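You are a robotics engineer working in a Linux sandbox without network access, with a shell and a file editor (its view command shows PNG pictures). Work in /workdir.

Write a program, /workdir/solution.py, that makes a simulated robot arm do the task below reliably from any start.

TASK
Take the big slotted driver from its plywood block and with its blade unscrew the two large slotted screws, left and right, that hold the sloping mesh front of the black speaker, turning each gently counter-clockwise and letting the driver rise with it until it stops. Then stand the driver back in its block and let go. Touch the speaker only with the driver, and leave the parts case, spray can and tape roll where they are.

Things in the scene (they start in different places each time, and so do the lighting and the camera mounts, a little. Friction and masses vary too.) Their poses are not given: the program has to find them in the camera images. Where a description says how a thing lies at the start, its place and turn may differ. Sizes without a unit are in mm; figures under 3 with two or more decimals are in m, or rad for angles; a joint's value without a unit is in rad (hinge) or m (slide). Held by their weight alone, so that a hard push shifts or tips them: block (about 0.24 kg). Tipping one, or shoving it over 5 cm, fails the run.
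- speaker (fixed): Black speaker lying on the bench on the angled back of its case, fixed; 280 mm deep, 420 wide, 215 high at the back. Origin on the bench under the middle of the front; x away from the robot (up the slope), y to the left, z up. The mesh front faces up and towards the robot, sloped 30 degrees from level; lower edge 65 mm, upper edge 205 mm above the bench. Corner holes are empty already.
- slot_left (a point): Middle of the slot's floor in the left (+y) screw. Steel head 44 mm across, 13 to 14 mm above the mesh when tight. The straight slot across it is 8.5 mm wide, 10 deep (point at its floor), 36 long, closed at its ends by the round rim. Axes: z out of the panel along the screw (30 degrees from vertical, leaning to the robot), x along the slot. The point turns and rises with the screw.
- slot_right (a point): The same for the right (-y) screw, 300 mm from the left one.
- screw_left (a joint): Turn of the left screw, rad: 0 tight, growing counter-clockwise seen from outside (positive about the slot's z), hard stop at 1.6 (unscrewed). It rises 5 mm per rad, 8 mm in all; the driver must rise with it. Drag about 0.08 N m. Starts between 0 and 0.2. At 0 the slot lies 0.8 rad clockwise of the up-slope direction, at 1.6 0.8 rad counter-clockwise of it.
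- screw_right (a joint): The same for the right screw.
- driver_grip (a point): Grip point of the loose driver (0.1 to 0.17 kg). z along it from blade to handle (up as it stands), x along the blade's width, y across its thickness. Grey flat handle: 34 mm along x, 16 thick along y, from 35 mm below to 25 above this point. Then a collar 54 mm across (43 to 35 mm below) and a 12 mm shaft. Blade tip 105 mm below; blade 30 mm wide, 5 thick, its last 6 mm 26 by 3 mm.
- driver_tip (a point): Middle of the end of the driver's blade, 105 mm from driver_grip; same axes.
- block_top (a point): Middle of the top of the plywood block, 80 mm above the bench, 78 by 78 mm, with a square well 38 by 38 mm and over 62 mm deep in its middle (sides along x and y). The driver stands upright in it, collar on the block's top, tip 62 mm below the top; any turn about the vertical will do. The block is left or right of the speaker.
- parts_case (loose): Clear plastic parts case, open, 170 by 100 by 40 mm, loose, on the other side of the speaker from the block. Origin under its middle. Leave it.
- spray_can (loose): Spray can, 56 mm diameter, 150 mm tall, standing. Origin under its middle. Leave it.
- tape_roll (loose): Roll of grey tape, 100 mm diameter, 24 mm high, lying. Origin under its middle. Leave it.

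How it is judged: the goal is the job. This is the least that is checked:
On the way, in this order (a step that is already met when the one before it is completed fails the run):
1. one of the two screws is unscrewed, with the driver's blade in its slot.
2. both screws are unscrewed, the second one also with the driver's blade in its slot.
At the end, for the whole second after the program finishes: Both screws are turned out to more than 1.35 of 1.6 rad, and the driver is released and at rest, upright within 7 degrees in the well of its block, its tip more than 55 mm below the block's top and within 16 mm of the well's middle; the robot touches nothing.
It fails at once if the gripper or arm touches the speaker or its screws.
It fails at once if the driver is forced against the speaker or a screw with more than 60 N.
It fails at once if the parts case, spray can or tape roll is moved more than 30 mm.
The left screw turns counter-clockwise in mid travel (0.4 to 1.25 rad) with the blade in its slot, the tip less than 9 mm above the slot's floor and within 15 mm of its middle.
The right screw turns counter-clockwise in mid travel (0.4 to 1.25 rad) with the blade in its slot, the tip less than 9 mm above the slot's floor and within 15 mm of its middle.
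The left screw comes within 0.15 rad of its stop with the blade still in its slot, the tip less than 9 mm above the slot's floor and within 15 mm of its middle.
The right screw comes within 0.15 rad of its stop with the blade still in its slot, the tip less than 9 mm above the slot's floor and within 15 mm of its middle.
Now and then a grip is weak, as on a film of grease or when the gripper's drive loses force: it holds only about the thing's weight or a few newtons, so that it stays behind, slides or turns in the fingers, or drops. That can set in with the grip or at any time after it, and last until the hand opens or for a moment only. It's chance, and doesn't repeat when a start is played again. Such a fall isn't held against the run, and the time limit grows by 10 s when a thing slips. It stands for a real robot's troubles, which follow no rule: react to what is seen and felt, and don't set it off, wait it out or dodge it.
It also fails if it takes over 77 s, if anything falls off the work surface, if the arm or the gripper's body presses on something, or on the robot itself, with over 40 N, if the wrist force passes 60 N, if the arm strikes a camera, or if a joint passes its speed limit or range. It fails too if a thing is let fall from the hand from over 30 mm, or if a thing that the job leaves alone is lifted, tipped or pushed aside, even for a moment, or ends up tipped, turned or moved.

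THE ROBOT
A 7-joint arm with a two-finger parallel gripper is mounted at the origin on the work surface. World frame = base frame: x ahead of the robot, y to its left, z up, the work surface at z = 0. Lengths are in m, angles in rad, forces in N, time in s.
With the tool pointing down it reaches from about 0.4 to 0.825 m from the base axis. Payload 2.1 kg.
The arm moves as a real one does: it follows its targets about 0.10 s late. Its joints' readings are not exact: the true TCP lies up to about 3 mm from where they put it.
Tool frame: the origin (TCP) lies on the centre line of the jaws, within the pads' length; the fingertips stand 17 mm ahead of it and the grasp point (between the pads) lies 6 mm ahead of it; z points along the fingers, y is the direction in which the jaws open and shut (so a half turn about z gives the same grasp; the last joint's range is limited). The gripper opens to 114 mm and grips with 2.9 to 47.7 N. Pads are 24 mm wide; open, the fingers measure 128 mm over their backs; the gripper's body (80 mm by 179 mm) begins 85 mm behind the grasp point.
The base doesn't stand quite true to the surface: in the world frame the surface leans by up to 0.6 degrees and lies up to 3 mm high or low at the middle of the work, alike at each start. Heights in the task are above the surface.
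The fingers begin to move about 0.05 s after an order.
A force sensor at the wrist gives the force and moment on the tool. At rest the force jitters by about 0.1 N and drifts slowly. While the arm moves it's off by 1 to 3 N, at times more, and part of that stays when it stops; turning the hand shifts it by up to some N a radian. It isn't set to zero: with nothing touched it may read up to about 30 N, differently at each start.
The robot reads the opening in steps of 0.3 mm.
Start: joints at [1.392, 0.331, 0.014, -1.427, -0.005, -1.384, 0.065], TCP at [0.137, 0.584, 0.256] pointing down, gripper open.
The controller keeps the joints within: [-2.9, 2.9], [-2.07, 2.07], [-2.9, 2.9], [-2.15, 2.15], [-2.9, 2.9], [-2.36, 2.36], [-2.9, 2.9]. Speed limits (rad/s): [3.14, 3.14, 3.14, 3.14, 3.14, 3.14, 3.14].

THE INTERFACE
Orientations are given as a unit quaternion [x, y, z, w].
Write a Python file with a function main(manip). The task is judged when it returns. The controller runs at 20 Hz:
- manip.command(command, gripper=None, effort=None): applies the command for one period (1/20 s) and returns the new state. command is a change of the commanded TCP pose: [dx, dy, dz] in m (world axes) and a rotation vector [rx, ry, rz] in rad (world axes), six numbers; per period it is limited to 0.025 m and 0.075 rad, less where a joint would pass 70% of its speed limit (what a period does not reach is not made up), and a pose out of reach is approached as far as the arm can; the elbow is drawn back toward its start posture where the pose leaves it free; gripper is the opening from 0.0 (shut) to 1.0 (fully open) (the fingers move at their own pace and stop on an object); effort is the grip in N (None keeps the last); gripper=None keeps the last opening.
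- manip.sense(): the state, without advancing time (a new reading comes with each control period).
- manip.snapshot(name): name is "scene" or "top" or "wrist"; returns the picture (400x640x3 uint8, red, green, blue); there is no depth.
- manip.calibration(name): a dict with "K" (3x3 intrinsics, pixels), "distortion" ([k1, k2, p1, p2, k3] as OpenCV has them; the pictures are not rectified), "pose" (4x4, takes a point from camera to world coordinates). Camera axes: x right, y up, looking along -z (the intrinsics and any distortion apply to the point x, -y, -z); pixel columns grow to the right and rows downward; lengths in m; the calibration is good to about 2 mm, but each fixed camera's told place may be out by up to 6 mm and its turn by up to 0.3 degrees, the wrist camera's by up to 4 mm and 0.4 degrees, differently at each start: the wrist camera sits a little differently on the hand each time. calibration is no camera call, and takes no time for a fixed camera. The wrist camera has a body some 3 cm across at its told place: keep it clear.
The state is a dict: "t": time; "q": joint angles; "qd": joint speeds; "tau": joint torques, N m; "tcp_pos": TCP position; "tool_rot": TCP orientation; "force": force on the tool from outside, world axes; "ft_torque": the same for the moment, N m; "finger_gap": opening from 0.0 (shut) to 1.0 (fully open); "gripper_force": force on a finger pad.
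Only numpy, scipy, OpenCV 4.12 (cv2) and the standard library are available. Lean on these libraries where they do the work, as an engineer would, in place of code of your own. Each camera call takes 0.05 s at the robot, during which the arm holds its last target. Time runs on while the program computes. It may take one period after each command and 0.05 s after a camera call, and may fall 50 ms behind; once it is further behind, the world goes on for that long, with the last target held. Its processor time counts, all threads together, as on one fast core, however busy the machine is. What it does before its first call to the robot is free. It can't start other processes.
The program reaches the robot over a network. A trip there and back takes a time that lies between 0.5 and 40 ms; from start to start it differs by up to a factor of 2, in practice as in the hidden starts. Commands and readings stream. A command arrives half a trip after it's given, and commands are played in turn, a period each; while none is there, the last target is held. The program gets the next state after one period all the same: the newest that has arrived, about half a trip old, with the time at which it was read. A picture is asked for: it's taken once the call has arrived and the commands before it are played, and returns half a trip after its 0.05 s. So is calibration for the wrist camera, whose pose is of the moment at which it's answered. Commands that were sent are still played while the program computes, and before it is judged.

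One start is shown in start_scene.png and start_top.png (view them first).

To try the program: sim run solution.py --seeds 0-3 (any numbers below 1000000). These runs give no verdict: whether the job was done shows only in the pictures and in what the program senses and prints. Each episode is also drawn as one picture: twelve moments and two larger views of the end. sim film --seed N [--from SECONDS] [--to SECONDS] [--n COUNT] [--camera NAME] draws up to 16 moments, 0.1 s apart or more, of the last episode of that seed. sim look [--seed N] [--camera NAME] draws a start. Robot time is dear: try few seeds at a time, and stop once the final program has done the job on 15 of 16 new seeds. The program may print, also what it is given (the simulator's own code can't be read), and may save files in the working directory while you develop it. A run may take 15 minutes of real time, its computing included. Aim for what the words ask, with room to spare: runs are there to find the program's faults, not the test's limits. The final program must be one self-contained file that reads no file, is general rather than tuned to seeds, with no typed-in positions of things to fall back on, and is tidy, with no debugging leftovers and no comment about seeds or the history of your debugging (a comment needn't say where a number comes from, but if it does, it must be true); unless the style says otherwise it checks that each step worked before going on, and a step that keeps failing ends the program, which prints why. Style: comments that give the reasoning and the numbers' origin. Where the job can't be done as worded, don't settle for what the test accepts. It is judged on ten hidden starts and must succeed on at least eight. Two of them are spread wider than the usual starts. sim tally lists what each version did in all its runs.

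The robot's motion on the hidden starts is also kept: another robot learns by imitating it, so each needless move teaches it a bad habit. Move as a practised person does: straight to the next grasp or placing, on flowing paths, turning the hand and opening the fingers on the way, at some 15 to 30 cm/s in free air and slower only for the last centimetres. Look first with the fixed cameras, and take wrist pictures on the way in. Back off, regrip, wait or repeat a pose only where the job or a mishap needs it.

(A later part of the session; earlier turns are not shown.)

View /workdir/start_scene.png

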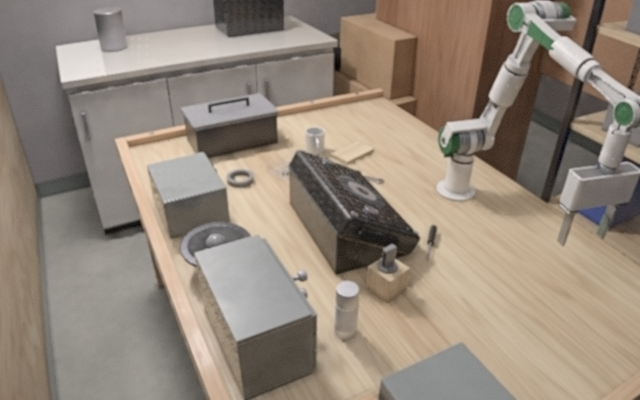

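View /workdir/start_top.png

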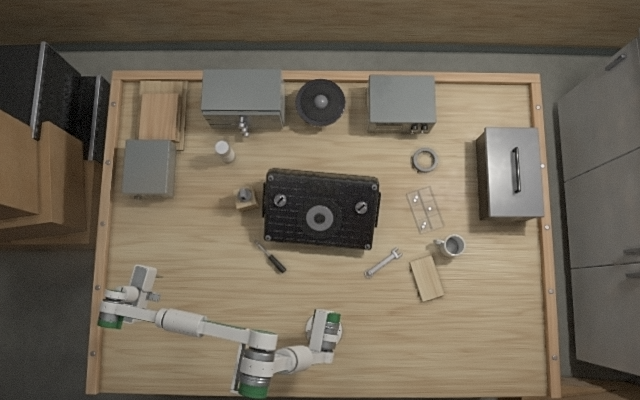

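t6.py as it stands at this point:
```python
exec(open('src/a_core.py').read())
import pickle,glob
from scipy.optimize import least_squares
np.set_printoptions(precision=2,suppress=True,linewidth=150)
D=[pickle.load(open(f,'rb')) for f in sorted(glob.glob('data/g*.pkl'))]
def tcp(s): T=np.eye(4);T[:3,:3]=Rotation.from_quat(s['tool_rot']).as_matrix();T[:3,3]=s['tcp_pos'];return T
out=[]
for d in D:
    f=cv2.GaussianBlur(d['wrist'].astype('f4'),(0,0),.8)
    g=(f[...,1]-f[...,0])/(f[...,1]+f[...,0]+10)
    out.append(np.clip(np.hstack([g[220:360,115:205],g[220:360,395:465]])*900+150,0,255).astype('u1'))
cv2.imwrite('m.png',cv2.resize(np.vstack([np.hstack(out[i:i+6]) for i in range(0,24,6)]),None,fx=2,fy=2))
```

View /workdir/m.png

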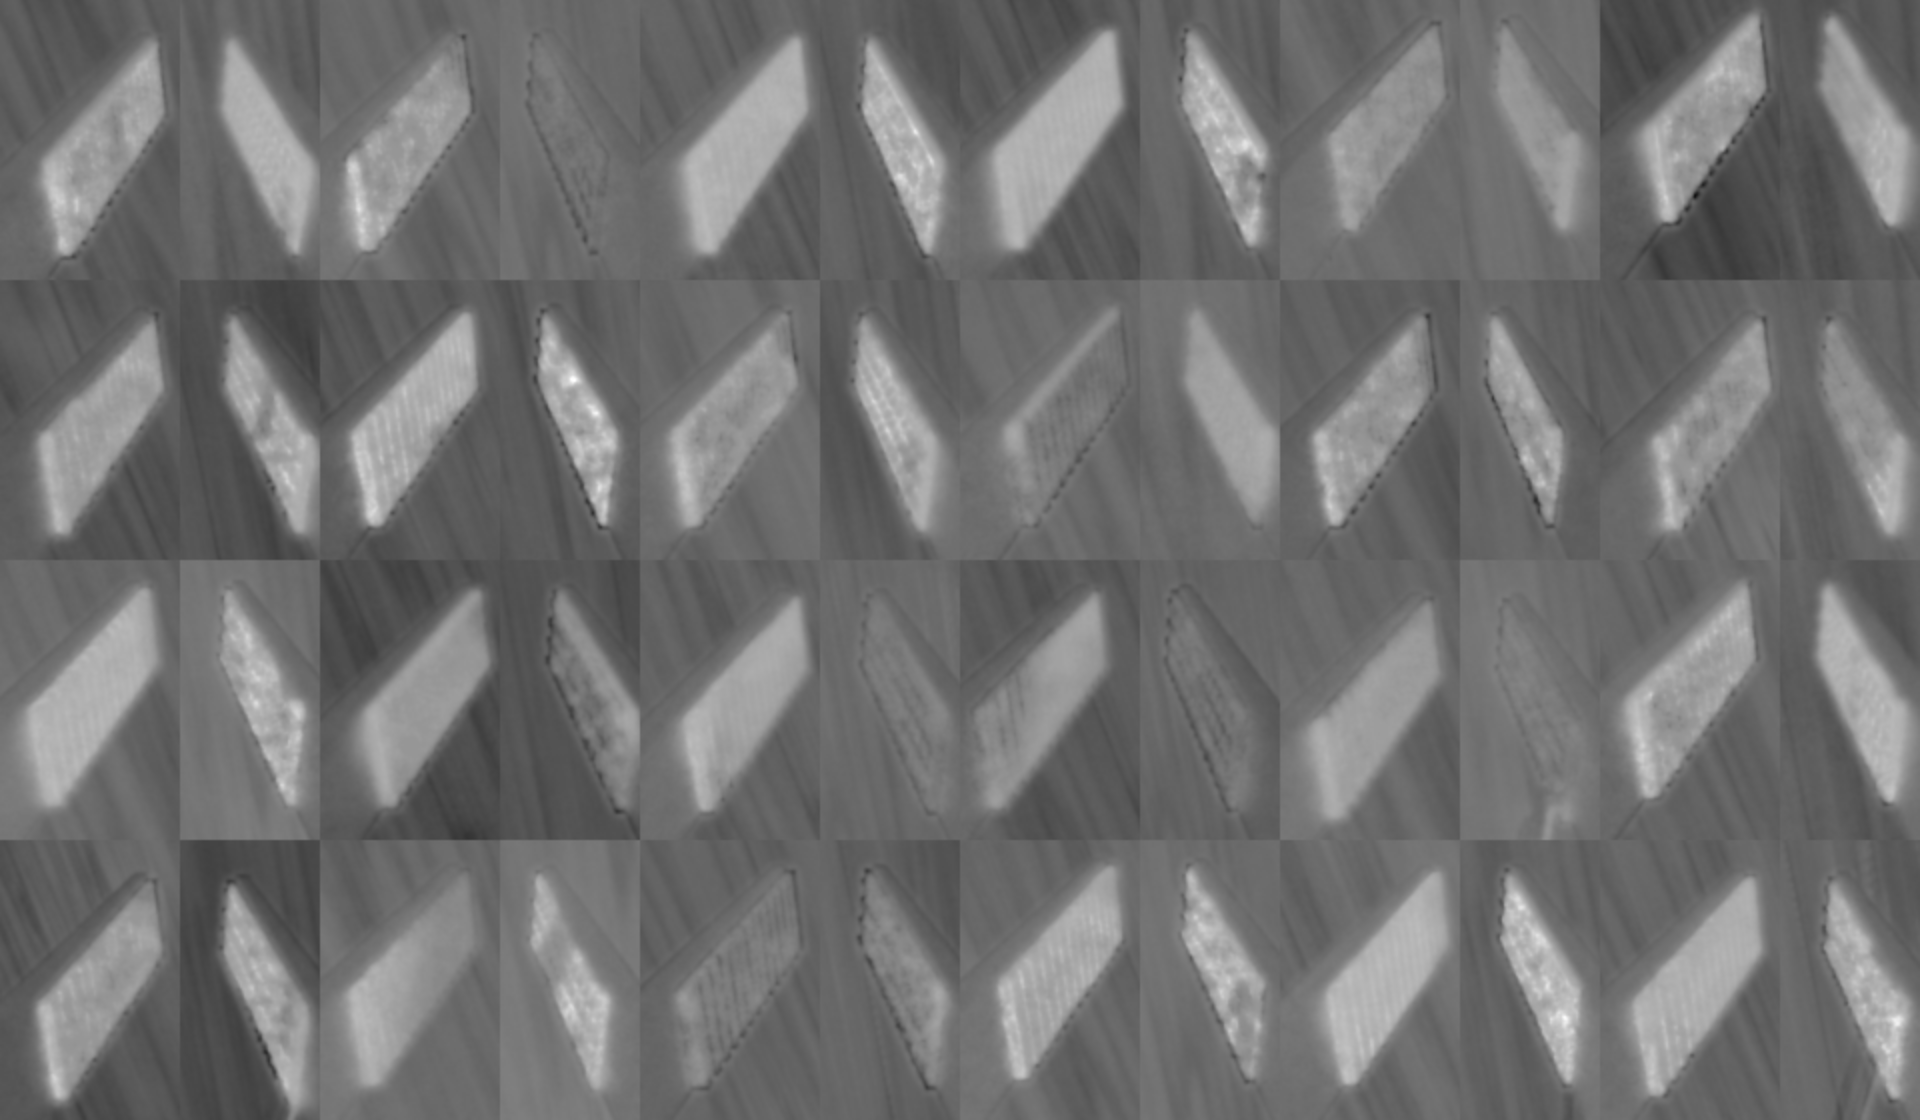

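```bash
cd /workdir; cat >> src/a_core.py <<'E'


# Brightness and two colour differences. The colours are weighted up because grey, green and
# wood differ far less in them than shadows do in brightness.
EDGE_CHANNELS = np.array([[1 / 3, 1 / 3, 1 / 3], [2.0, -2.0, 0], [0, 1.5, -1.5]])
EDGE_STEP = 0.5  # pixels between the samples across an edge


def segment(a, b, count):
    """Points along a straight edge, clear of its rounded ends, with their tangents."""
    a, b = np.array(a, float), np.array(b, float)
    points = a + np.linspace(0.1, 0.9, count)[:, None] * (b - a)
    return np.hstack([points, np.tile(unit(b - a), (count, 1))])


def arc(radius, z, count, span=(0, 2 * np.pi)):
    """Points along a circular edge about z, with their tangents."""
    points, out = circle(radius, z, count=count, span=span)
    return np.hstack([points, np.cross(Z, out)])


def edge_pixels(view, T, edges):
    """Where the edges of a thing at T appear, and the direction across each in the picture."""
    pixels = view.project(apply(T, edges[..., :3]))
    along = unit(view.project(apply(T, edges[..., :3] + 1e-4 * edges[..., 3:])) - pixels)
    return pixels, along[..., ::-1] * [1, -1]


def edge_strength(view, pixels, across, offsets):
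    """Contrast across each edge point at each offset, relative to the local brightness."""
    at = pixels[..., None, :] + offsets[:, None] * across[..., None, :]
    step = 0.7 * across[..., None, :]
    along = step[..., ::-1] * [1, -1]
    ahead = sample(view.rgb, at + step + along) + sample(view.rgb, at + step - along)
    behind = sample(view.rgb, at - step + along) + sample(view.rgb, at - step - along)
    level = (ahead + behind).mean((-1, -2))[..., None] / 2 + 30
    return np.linalg.norm((ahead - behind) @ EDGE_CHANNELS.T, axis=-1) / level


def edge_score(view, T, edges):
    """How well edges are borne out; saturating, so that a few strong ones do not decide."""
    pixels, across = edge_pixels(view, T, edges)
    return np.tanh(edge_strength(view, pixels, across, np.zeros(1))[..., 0] / 0.25).mean(-1)


def best_shift(view, T, edges, reach):
    """The shift in whole pixels that lays the edges best on the picture's."""
    pixels, across = edge_pixels(view, T, edges)
    steps = np.arange(-reach, reach + 1.0)
    shifts = np.stack(np.meshgrid(steps, steps), -1).reshape(-1, 2)
    offsets = np.arange(-1.5 * reach, 1.5 * reach + 1, EDGE_STEP)
    total = 0
    for k in (-1, 0, 1):  # an edge point slides along its edge, so look there as well
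        slide = k * reach * 0.4 * across[:, ::-1] * [1, -1]
        strength = np.tanh(edge_strength(view, pixels + slide, across, offsets) / 0.25)
        index = np.round((shifts @ across.T - offsets[0]) / EDGE_STEP).astype(int)
        total = total + strength[np.arange(len(pixels)), index].mean(1)
    return shifts[np.argmax(total)]


def fit_edges(view, T, edges, spread, reaches=(4, 2.5, 1.5, 1.5), shift=(0, 0)):
    """Fit the pose of a thing to the picture's edges, starting from T.

    `spread` is how far T is trusted, as a shift and a turn in the thing's own axes. `shift`
    moves the first search, in pixels. Returns the pose and the share of the edge points
    that found an edge within 0.8 pixels.
    """
    spread = np.array(spread, float)
    change = np.zeros(6)  # in units of spread
    placed = lambda c: T @ pose(*np.split(c * spread, 2))
    for reach in reaches:
        pixels, across = edge_pixels(view, placed(change), edges)
        offsets = np.arange(-reach - EDGE_STEP, reach + 1.5 * EDGE_STEP, EDGE_STEP)
        strength = edge_strength(view, pixels + shift, across, offsets)
        before, here, after = strength[:, :-2], strength[:, 1:-1], strength[:, 2:]
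        nearness = np.exp(-0.5 * (offsets[1:-1] / reach) ** 2)
        peaks = np.where((here >= before) & (here > after), here * nearness, 0)
        pick = np.arange(len(edges)), peaks.argmax(1)
        bend = np.minimum(before[pick] - 2 * here[pick] + after[pick], -1e-6)
        found = offsets[1:-1][pick[1]] + across @ shift
        found += EDGE_STEP * np.clip(0.5 * (before[pick] - after[pick]) / bend, -0.5, 0.5)
        trust = np.clip(peaks[pick] / 0.15, 0, 1) ** 2
        slopes = np.stack([((view.project(apply(placed(change + 1e-3 * e), edges[:, :3])) - pixels)
                            * across).sum(1) / 1e-3 for e in np.eye(6)], 1)
        step, miss = np.zeros(6), found - across @ shift
        for _ in range(5):  # reweighted least squares, which lets stray edges go
            weight = trust / (1 + (miss / (0.3 * reach)) ** 2) ** 2
            step = np.linalg.solve(slopes.T * weight @ slopes + np.eye(6),
                                   slopes.T * weight @ found - change)
            miss = found - slopes @ step
        change, shift = change + step, np.zeros(2)
    return placed(change), np.mean((abs(miss) < 0.8) & (trust > 0.2))
E
cat > dbg.py <<'E'
def draw(view,T,edges,img=None,k=4,box=None,col=(0,0,255)):
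    if img is None: img=cv2.resize(view.rgb.astype('u1')[...,::-1],None,fx=k,fy=k,interpolation=cv2.INTER_CUBIC)
    for u in view.project(apply(T,edges[:,:3])):
        cv2.circle(img,tuple(np.round((u+.5)*k-.5).astype(int).tolist()),1,col,-1)
    return img
def tcp(s): T=np.eye(4);T[:3,:3]=Rotation.from_quat(s['tool_rot']).as_matrix();T[:3,3]=s['tcp_pos'];return T
def sheet(ims,n,name='m.png'):
    ims=list(ims)+[ims[0]*0]*(-len(ims)%n);cv2.imwrite(name,np.vstack([np.hstack(ims[i:i+n]) for i in range(0,len(ims),n)]))
import pickle,glob,time
np.set_printoptions(precision=2,suppress=True,linewidth=170)
E
cat > t6.py <<'E'
exec(open('src/a_core.py').read());exec(open('dbg.py').read())
D=[pickle.load(open(f,'rb')) for f in sorted(glob.glob('data/g*.pkl'))]
def pad(w=.012,y=.057,t=.003,z1=.017,z0=-.03):
    E=[]
    for s in(1,-1):
        E+=[segment([w,s*y,z1],[-w,s*y,z1],10),segment([-w,s*y,z1],[-w,s*y,z0],14),segment([w,s*(y+t),z0],[-w,s*(y+t),z0],8),segment([w,s*(y+t),z1],[w,s*(y+t),z0],14)]
    return np.vstack(E)
V=[View(d['wrist'],d['wrist_cal'],inverse(tcp(d['state']))@d['wrist_cal']['pose']) for d in D]
sheet([draw(v,np.eye(4),pad())[880:1500,400:1950] for v in V[:3]],1)
E
python3 t6.py
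```

View /workdir/m.png

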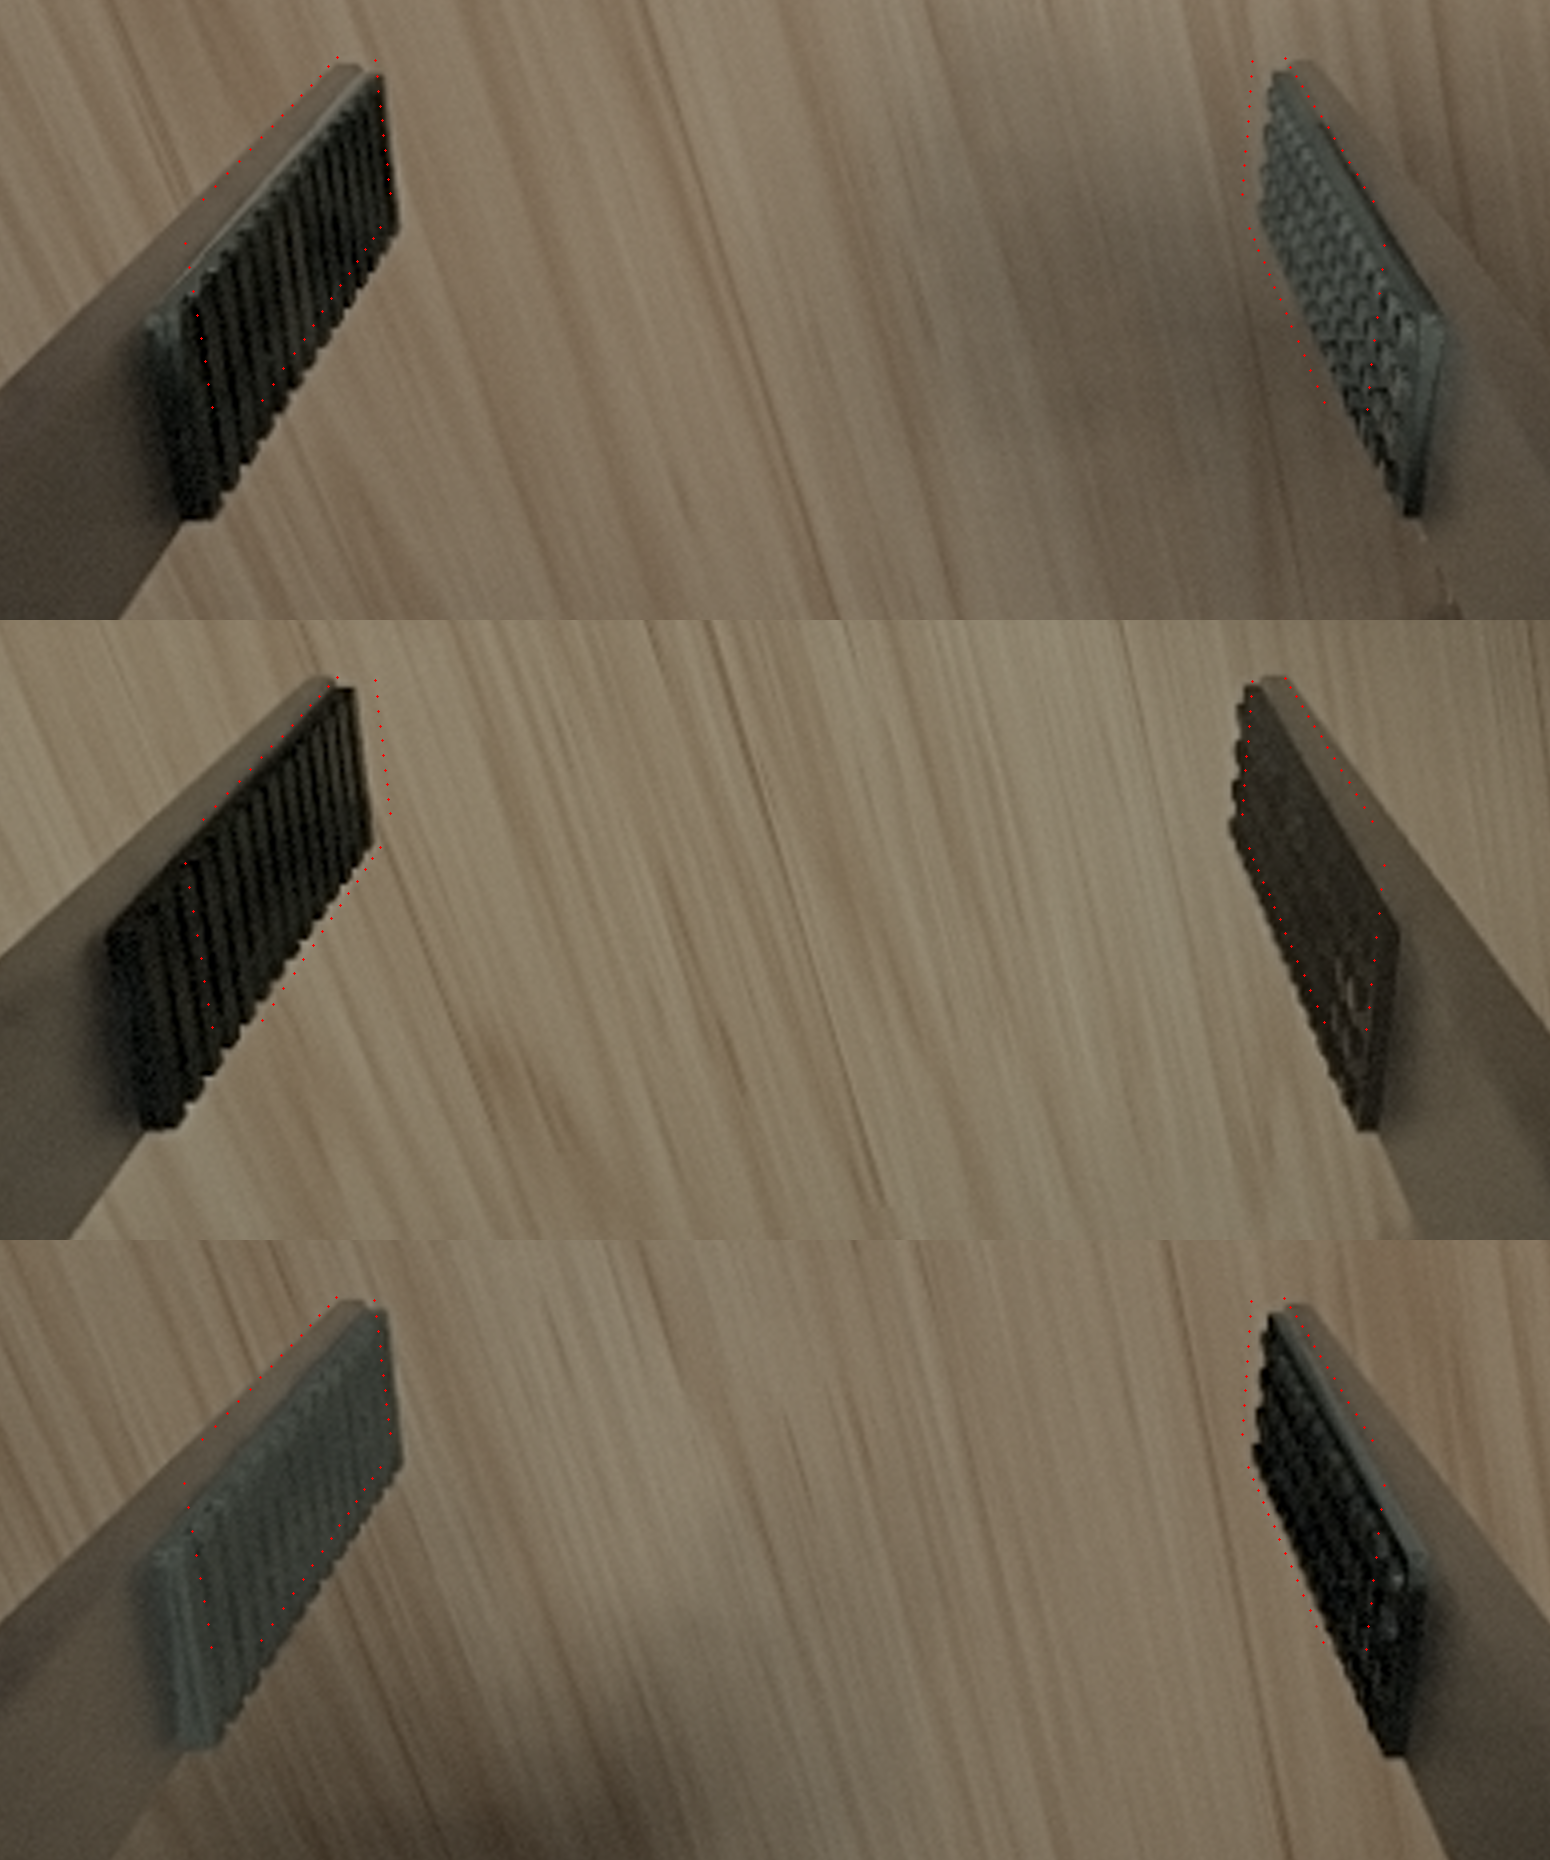

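```bash
cd /workdir; cat > t6.py <<'E'
exec(open('src/a_core.py').read());exec(open('dbg.py').read())
D=[pickle.load(open(f,'rb')) for f in sorted(glob.glob('data/g*.pkl'))]
V=[View(d['wrist'],d['wrist_cal'],inverse(tcp(d['state']))@d['wrist_cal']['pose']) for d in D]
from scipy.optimize import least_squares
def pad(p):
    z1,z0,yb,yo1,yo0,yl,yf=p;w=.012;y=.057;E=[]
    for s in(1,-1):
        E+=[segment([w,s*y,z1],[-w,s*y,z1],12),segment([-w,s*yl,z1],[-w,s*yl,z0],14),segment([w,s*yb,z0],[-w,s*yb,z0],8),segment([w,s*yo1,.017],[w,s*yo0,-.06],16),segment([-w,s*yf,-.045],[-w,s*yf,-.065],6)]
    return np.vstack(E)
p=np.array([.016,-.041,.06,.063,.068,.057,.06])
sp=[.003]*3+[.004]*3
for it in range(6):
    Ts=[];obs=[]
    for v in V:
        E=pad(p);sh=best_shift(v,np.eye(4),E,12);T,q=fit_edges(v,np.eye(4),E,sp,(6,4,2.5,1.5,1.5),sh);Ts.append((T,q))
        px,ac=edge_pixels(v,T,E);r=4 if it<3 else 2;o=np.arange(-r,r+.01,.1);st=edge_strength(v,px,ac,o);obs.append((px+o[st.argmax(1)][:,None]*ac,ac))
    M=np.array([np.r_[T[:3,3],Rotation.from_matrix(T[:3,:3]).as_rotvec()] for T,q in Ts]);m=M.mean(0)
    def res(p): return np.concatenate([((v.project(apply(pose(*np.split(x-m,2)),pad(p)[:,:3]))-o[0])*o[1]).sum(1) for v,x,o in zip(V,M,obs)])
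    p=least_squares(res,p,loss='cauchy',f_scale=.7,x_scale=1e-3).x
    print(p*1e3,m*1e3,M.std(0)*1e3,np.mean([q for T,q in Ts]))
print(np.c_[M*1e3,[q for T,q in Ts]]);print(np.median(res(p).reshape(24,-1),0))
sheet([np.hstack([(i:=draw(v,T,pad(p)))[880:1600,200:900],i[880:1600,1550:2150]]) for v,(T,q) in list(zip(V,Ts))[1:20:6]],2)
E
python3 t6.py
```

View /workdir/m.png

```text
[ 16.74 -36.44  62.74  63.4   65.66  57.08  60.14] [-0.47  0.6  -0.93 -1.39  0.25  0.94] [1.58 1.39 1.57 1.62 0.44 1.02] 0.6045386904761905
[ 16.83 -36.45  62.73  63.03  65.93  57.01  59.7 ] [ 0.37  0.76 -1.52  0.19 -0.14 -0.13] [1.52 1.47 1.56 1.02 0.51 0.88] 0.6290922619047619
[ 16.92 -36.58  62.53  63.48  65.67  56.98  59.41] [ 0.23  0.6  -1.11  0.17 -0.63  0.09] [1.58 1.46 1.37 1.55 0.65 1.03] 0.7005208333333334
[ 17.01 -33.87  64.19  63.15  65.8   57.    59.5 ] [ 0.42  0.7  -1.37 -0.62 -0.64  0.35] [1.64 1.41 1.44 1.31 0.61 0.64] 0.6350446428571429
[ 16.85 -27.54  68.09  63.38  65.72  57.04  59.42] [ 0.32  0.64 -1.52 -0.23 -1.17  0.27] [1.56 1.45 1.59 1.56 0.46 0.93] 0.7072172619047619
[ 16.54 -22.61  71.36  63.36  65.76  56.99  59.45] [ 0.41  0.7  -1.92 -0.65 -0.78  0.18] [1.57 1.41 1.61 1.29 0.59 0.8 ] 0.6800595238095238
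[[-1.17  1.99 -2.77  1.54  0.12 -1.54  0.62]
 [-0.62 -1.72 -2.3  -0.76 -0.54 -0.19  0.76]
 [-1.99  1.55 -0.55 -3.49 -0.17  1.5   0.7 ]
 [ 1.34  0.89 -3.02  0.59 -0.49 -0.8   0.71]
 [ 1.45  1.08  1.2  -0.25 -1.54  0.    0.62]
 [ 3.71  1.68  0.89 -0.32 -1.05  0.3   0.65]
 [ 0.73  1.95 -3.97  2.14 -1.56 -1.53  0.65]
 [ 0.78  0.   -2.37 -0.9  -1.31 -0.06  0.69]
 [ 0.04 -0.61 -1.61 -2.22 -1.03  0.99  0.66]
 [ 0.89  2.37 -1.75 -0.16 -1.35 -0.24  0.72]
 [-1.31 -1.65  0.18  1.05 -0.12 -0.5   0.71]
 [-2.36  2.14  0.4  -2.13 -0.76  1.33  0.7 ]
 [ 2.35  0.43 -3.81  0.51 -0.52 -0.39  0.69]
 [ 0.78  2.86 -2.42 -2.19 -1.54  1.14  0.75]
 [-0.81  1.68 -1.54 -0.05 -1.03 -0.02  0.64]
 [ 1.9  -2.73 -4.09 -0.79  0.49  0.19  0.63]
 [-0.87  0.17 -2.8  -1.52  0.33  0.82  0.59]
 [ 3.36  0.05 -2.92 -0.8  -0.62  0.34  0.62]
 [-1.25  1.27 -3.73 -0.81 -0.76  0.64  0.73]
 [ 0.06 -1.4  -0.71 -1.43 -1.07  1.01  0.7 ]
 [ 1.18  1.02 -2.97  0.01 -0.84 -0.51  0.73]
 [ 2.05  1.11 -1.73 -1.45 -1.54  0.81  0.72]
 [-0.73  1.44  0.42  0.02 -1.38  0.06  0.71]
 [ 0.27  1.14 -4.05 -2.26 -0.48  0.89  0.6 ]]
[-3.16 -2.15 -1.97 -2.95 -2.37 -2.05 -2.84 -2.39 -1.91 -2.67 -2.75 -1.74 -2.62 -2.59 -2.75 -2.66 -2.76 -2.81 -2.78 -2.76 -2.79 -2.95 -2.77 -2.96 -2.88 -2.78  0.32 -2.48
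 -0.84  0.05  0.89 -0.48 -0.21  0.55 -0.35 -0.52 -0.56 -0.63 -0.74 -0.88 -1.03 -1.12 -1.31 -1.49 -1.73 -1.89 -1.99 -2.22 -2.34 -2.45 -2.09 -2.02 -2.08 -2.1  -2.23 -2.26
 -0.17 -0.2  -0.13 -0.2  -0.18 -0.16 -0.12 -0.17 -0.19 -0.19 -0.18 -0.09 -0.38 -0.36 -0.59 -0.46 -0.19 -0.67 -0.3  -0.28 -0.71 -0.19 -0.39 -0.77 -0.21 -0.55 -1.41  1.05
 -0.3   0.1   0.16  0.55  0.16 -0.05 -1.28 -1.15 -1.17 -1.04 -0.97 -1.   -0.9  -0.82 -0.71 -0.57 -0.65 -0.63 -0.52 -0.4  -0.31 -0.24 -0.45 -0.49 -0.39 -0.56 -0.62 -0.49]
```

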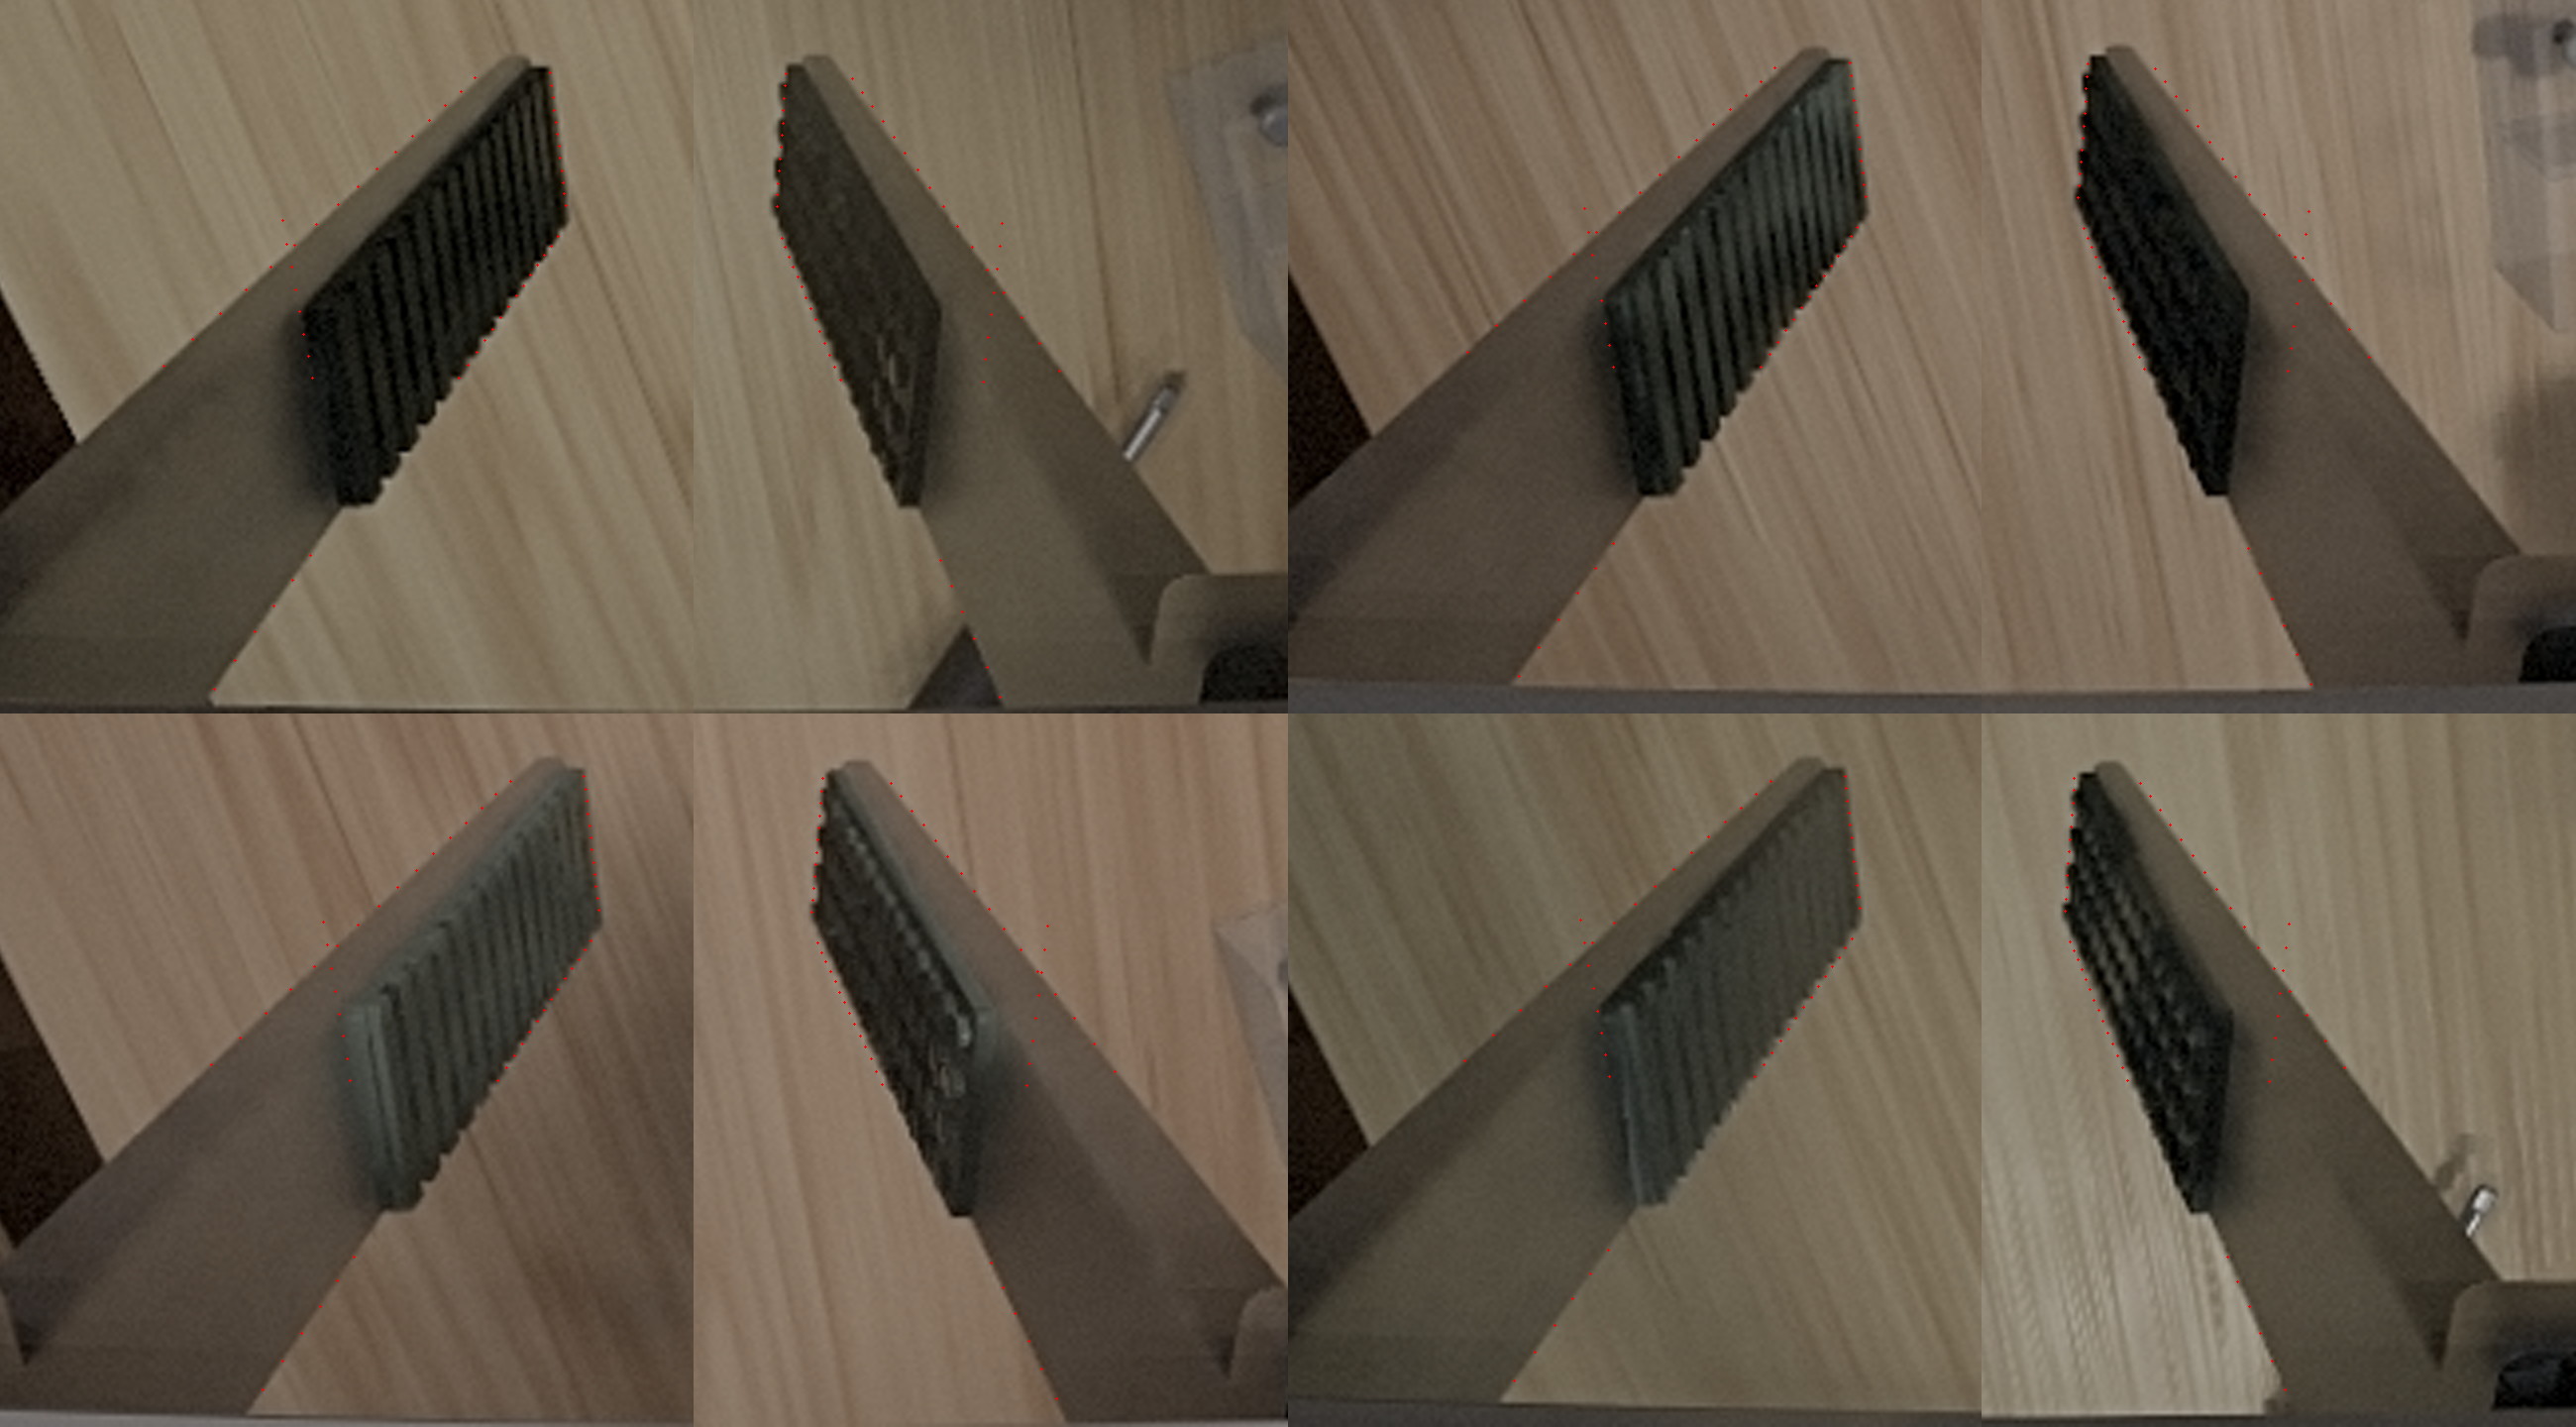

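```bash
cd /workdir; python3 - <<'E'
s=open('t6.py').read()
s=s.replace("z1,z0,yb,yo1,yo0,yl,yf=p;w=.012;y=.057","z1,z0,w,yo1,yo0,yf=p;y=yl=.057")
s=s.replace("segment([w,s*yb,z0],[-w,s*yb,z0],8)","segment([w,s*.0574,z1],[w,s*.0586,z1],3),segment([-w,s*.0574,z0],[-w,s*.0586,z0],3)")
s=s.replace("[w,s*yo1,.017],[w,s*yo0,-.06]","[.012,s*yo1,.017],[.012,s*yo0,-.06]").replace("[-w,s*yf,-.045],[-w,s*yf,-.065]","[-.012,s*yf,-.04],[-.012,s*yf,-.06]")
s=s.replace("[.016,-.041,.06,.063,.068,.057,.06]","[.0165,-.037,.0115,.0633,.0657,.0594]").replace("m=M.mean(0)","m0=M.mean(0);m=m0*[0,0,1,1,1,1]").replace("m*1e3,M.std","m0*1e3,M.std")
s=s.replace("for it in range(6)","for it in range(10)")
open('t6.py','w').write(s)
E
python3 t6.py
```

View /workdir/m.png

```text
[ 14.65 -41.2   11.15  62.57  65.97  59.49] [ 0.36  0.8  -1.73 -1.14 -1.   -0.04] [1.56 1.45 1.49 1.07 0.65 0.98] 0.757716049382716
[ 14.53 -43.19  11.06  62.52  66.    59.51] [ 0.35  0.79 -0.19 -1.51 -0.49  0.91] [1.57 1.44 1.5  1.53 0.62 0.73] 0.8155864197530865
[ 14.54 -43.32  11.03  62.53  66.01  59.51] [ 0.34  0.76 -0.06 -1.36 -0.36  0.67] [1.56 1.42 1.59 1.91 0.57 1.16] 0.8406635802469135
[ 14.57 -43.34  11.02  62.54  66.02  59.52] [ 0.33  0.75 -0.01 -1.27 -0.35  0.6 ] [1.55 1.42 1.59 1.87 0.58 1.13] 0.8422067901234568
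[ 14.57 -43.34  11.    62.54  66.04  59.52] [ 0.32  0.74 -0.01 -1.22 -0.35  0.56] [1.55 1.42 1.6  1.86 0.58 1.1 ] 0.8425925925925926
[ 14.58 -43.34  11.    62.56  66.04  59.53] [ 0.31  0.74 -0.01 -1.22 -0.33  0.56] [1.55 1.42 1.6  1.88 0.58 1.12] 0.8445216049382717
[ 14.59 -43.35  10.99  62.57  66.05  59.54] [ 0.3   0.74 -0.01 -1.21 -0.37  0.55] [1.56 1.42 1.6  1.87 0.6  1.13] 0.8491512345679011
[ 14.6  -43.34  10.99  62.57  66.06  59.54] [ 0.3   0.74 -0.01 -1.21 -0.38  0.55] [1.56 1.42 1.6  1.87 0.59 1.12] 0.8503086419753086
[ 14.6  -43.34  10.97  62.58  66.06  59.55] [ 0.29  0.74 -0.01 -1.2  -0.34  0.52] [1.56 1.42 1.61 1.86 0.59 1.13] 0.8491512345679012
[ 14.61 -43.35  10.96  62.59  66.07  59.56] [ 0.28  0.73 -0.01 -1.22 -0.37  0.52] [1.56 1.42 1.61 1.86 0.61 1.14] 0.8510802469135803
[[-1.36  2.01 -0.65  2.27 -0.52 -0.55  0.69]
 [-0.77 -1.78  0.09  0.36 -0.65 -0.74  0.84]
 [-2.13  1.51  1.48 -3.8  -0.05  1.86  0.85]
 [ 1.1   0.83 -0.7   0.92 -0.42 -0.4   0.92]
 [ 1.46  1.07  3.53  0.26 -0.48 -0.69  0.76]
 [ 3.56  1.81  2.53 -1.95 -1.    1.77  0.88]
 [ 0.72  2.07 -2.27  0.73 -0.5  -0.11  0.76]
 [ 0.61  0.01 -0.4  -1.36 -0.77  0.3   0.8 ]
 [-0.08 -0.48  0.07 -3.71 -0.62  2.47  0.86]
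 [ 0.9   2.45 -0.09 -1.61  0.91 -0.31  0.85]
 [-1.47 -1.65  2.3   0.58  0.02 -0.57  0.85]
 [-2.38  2.17  2.29 -3.97 -0.73  1.57  0.75]
 [ 2.19  0.36 -1.67  0.47 -0.29 -0.42  0.94]
 [ 0.81  2.93 -0.87 -3.26  0.53  0.87  0.89]
 [-0.8   1.65  0.13  0.85  0.29 -0.56  0.94]
 [ 1.42 -2.84 -1.55  0.41 -2.02  0.6   0.94]
 [-1.27  0.3  -1.17 -2.72 -0.59  1.22  0.94]
 [ 3.24  0.26 -1.6  -3.42 -0.63  2.61  0.77]
 [-1.31  1.23 -1.59 -1.1   0.29  0.98  0.76]
 [-0.11 -1.2   0.87 -3.37 -0.43  1.91  0.94]
 [ 0.97  1.04 -0.94  0.16 -1.13  0.04  0.82]
 [ 2.06  1.12  0.07 -2.05 -0.18  0.24  0.89]
 [-0.64  1.52  2.17 -0.59  0.61 -1.5   0.93]
 [ 0.    1.24 -2.32 -3.38 -0.49  1.98  0.87]]
[-0.64  0.71 -0.09 -0.58  0.37  0.22 -0.58 -0.13  0.47 -0.17 -0.62  0.63 -0.22 -0.22 -0.16 -0.2  -0.24 -0.33 -0.28 -0.32 -0.26 -0.2   0.06  0.12  0.08 -0.16  0.42  0.42
  0.42 -0.    0.1   0.    0.19  0.14  0.3   0.26  0.17  0.13  0.19  0.29  0.15  0.11  0.12  0.13  0.05  0.25  0.17  0.18  0.58  0.19  0.2   0.31  0.32  0.39 -0.28 -0.27
 -0.17 -0.17 -0.27 -0.17 -0.16 -0.26 -0.16 -0.16 -0.26 -0.2  -0.89 -0.88 -0.77 -0.56 -0.55 -1.04 -1.13 -1.07 -0.96 -0.54 -0.48 -0.67 -1.26 -1.49 -0.6  -0.6  -0.55  0.03
 -0.07  0.08  0.11  0.12  0.13  0.24  0.21  0.22  0.18  0.19  0.26  0.22  0.24  0.15  0.17  0.18  0.21  0.13 -0.13  0.49  0.45  0.42  0.63  0.55]
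```

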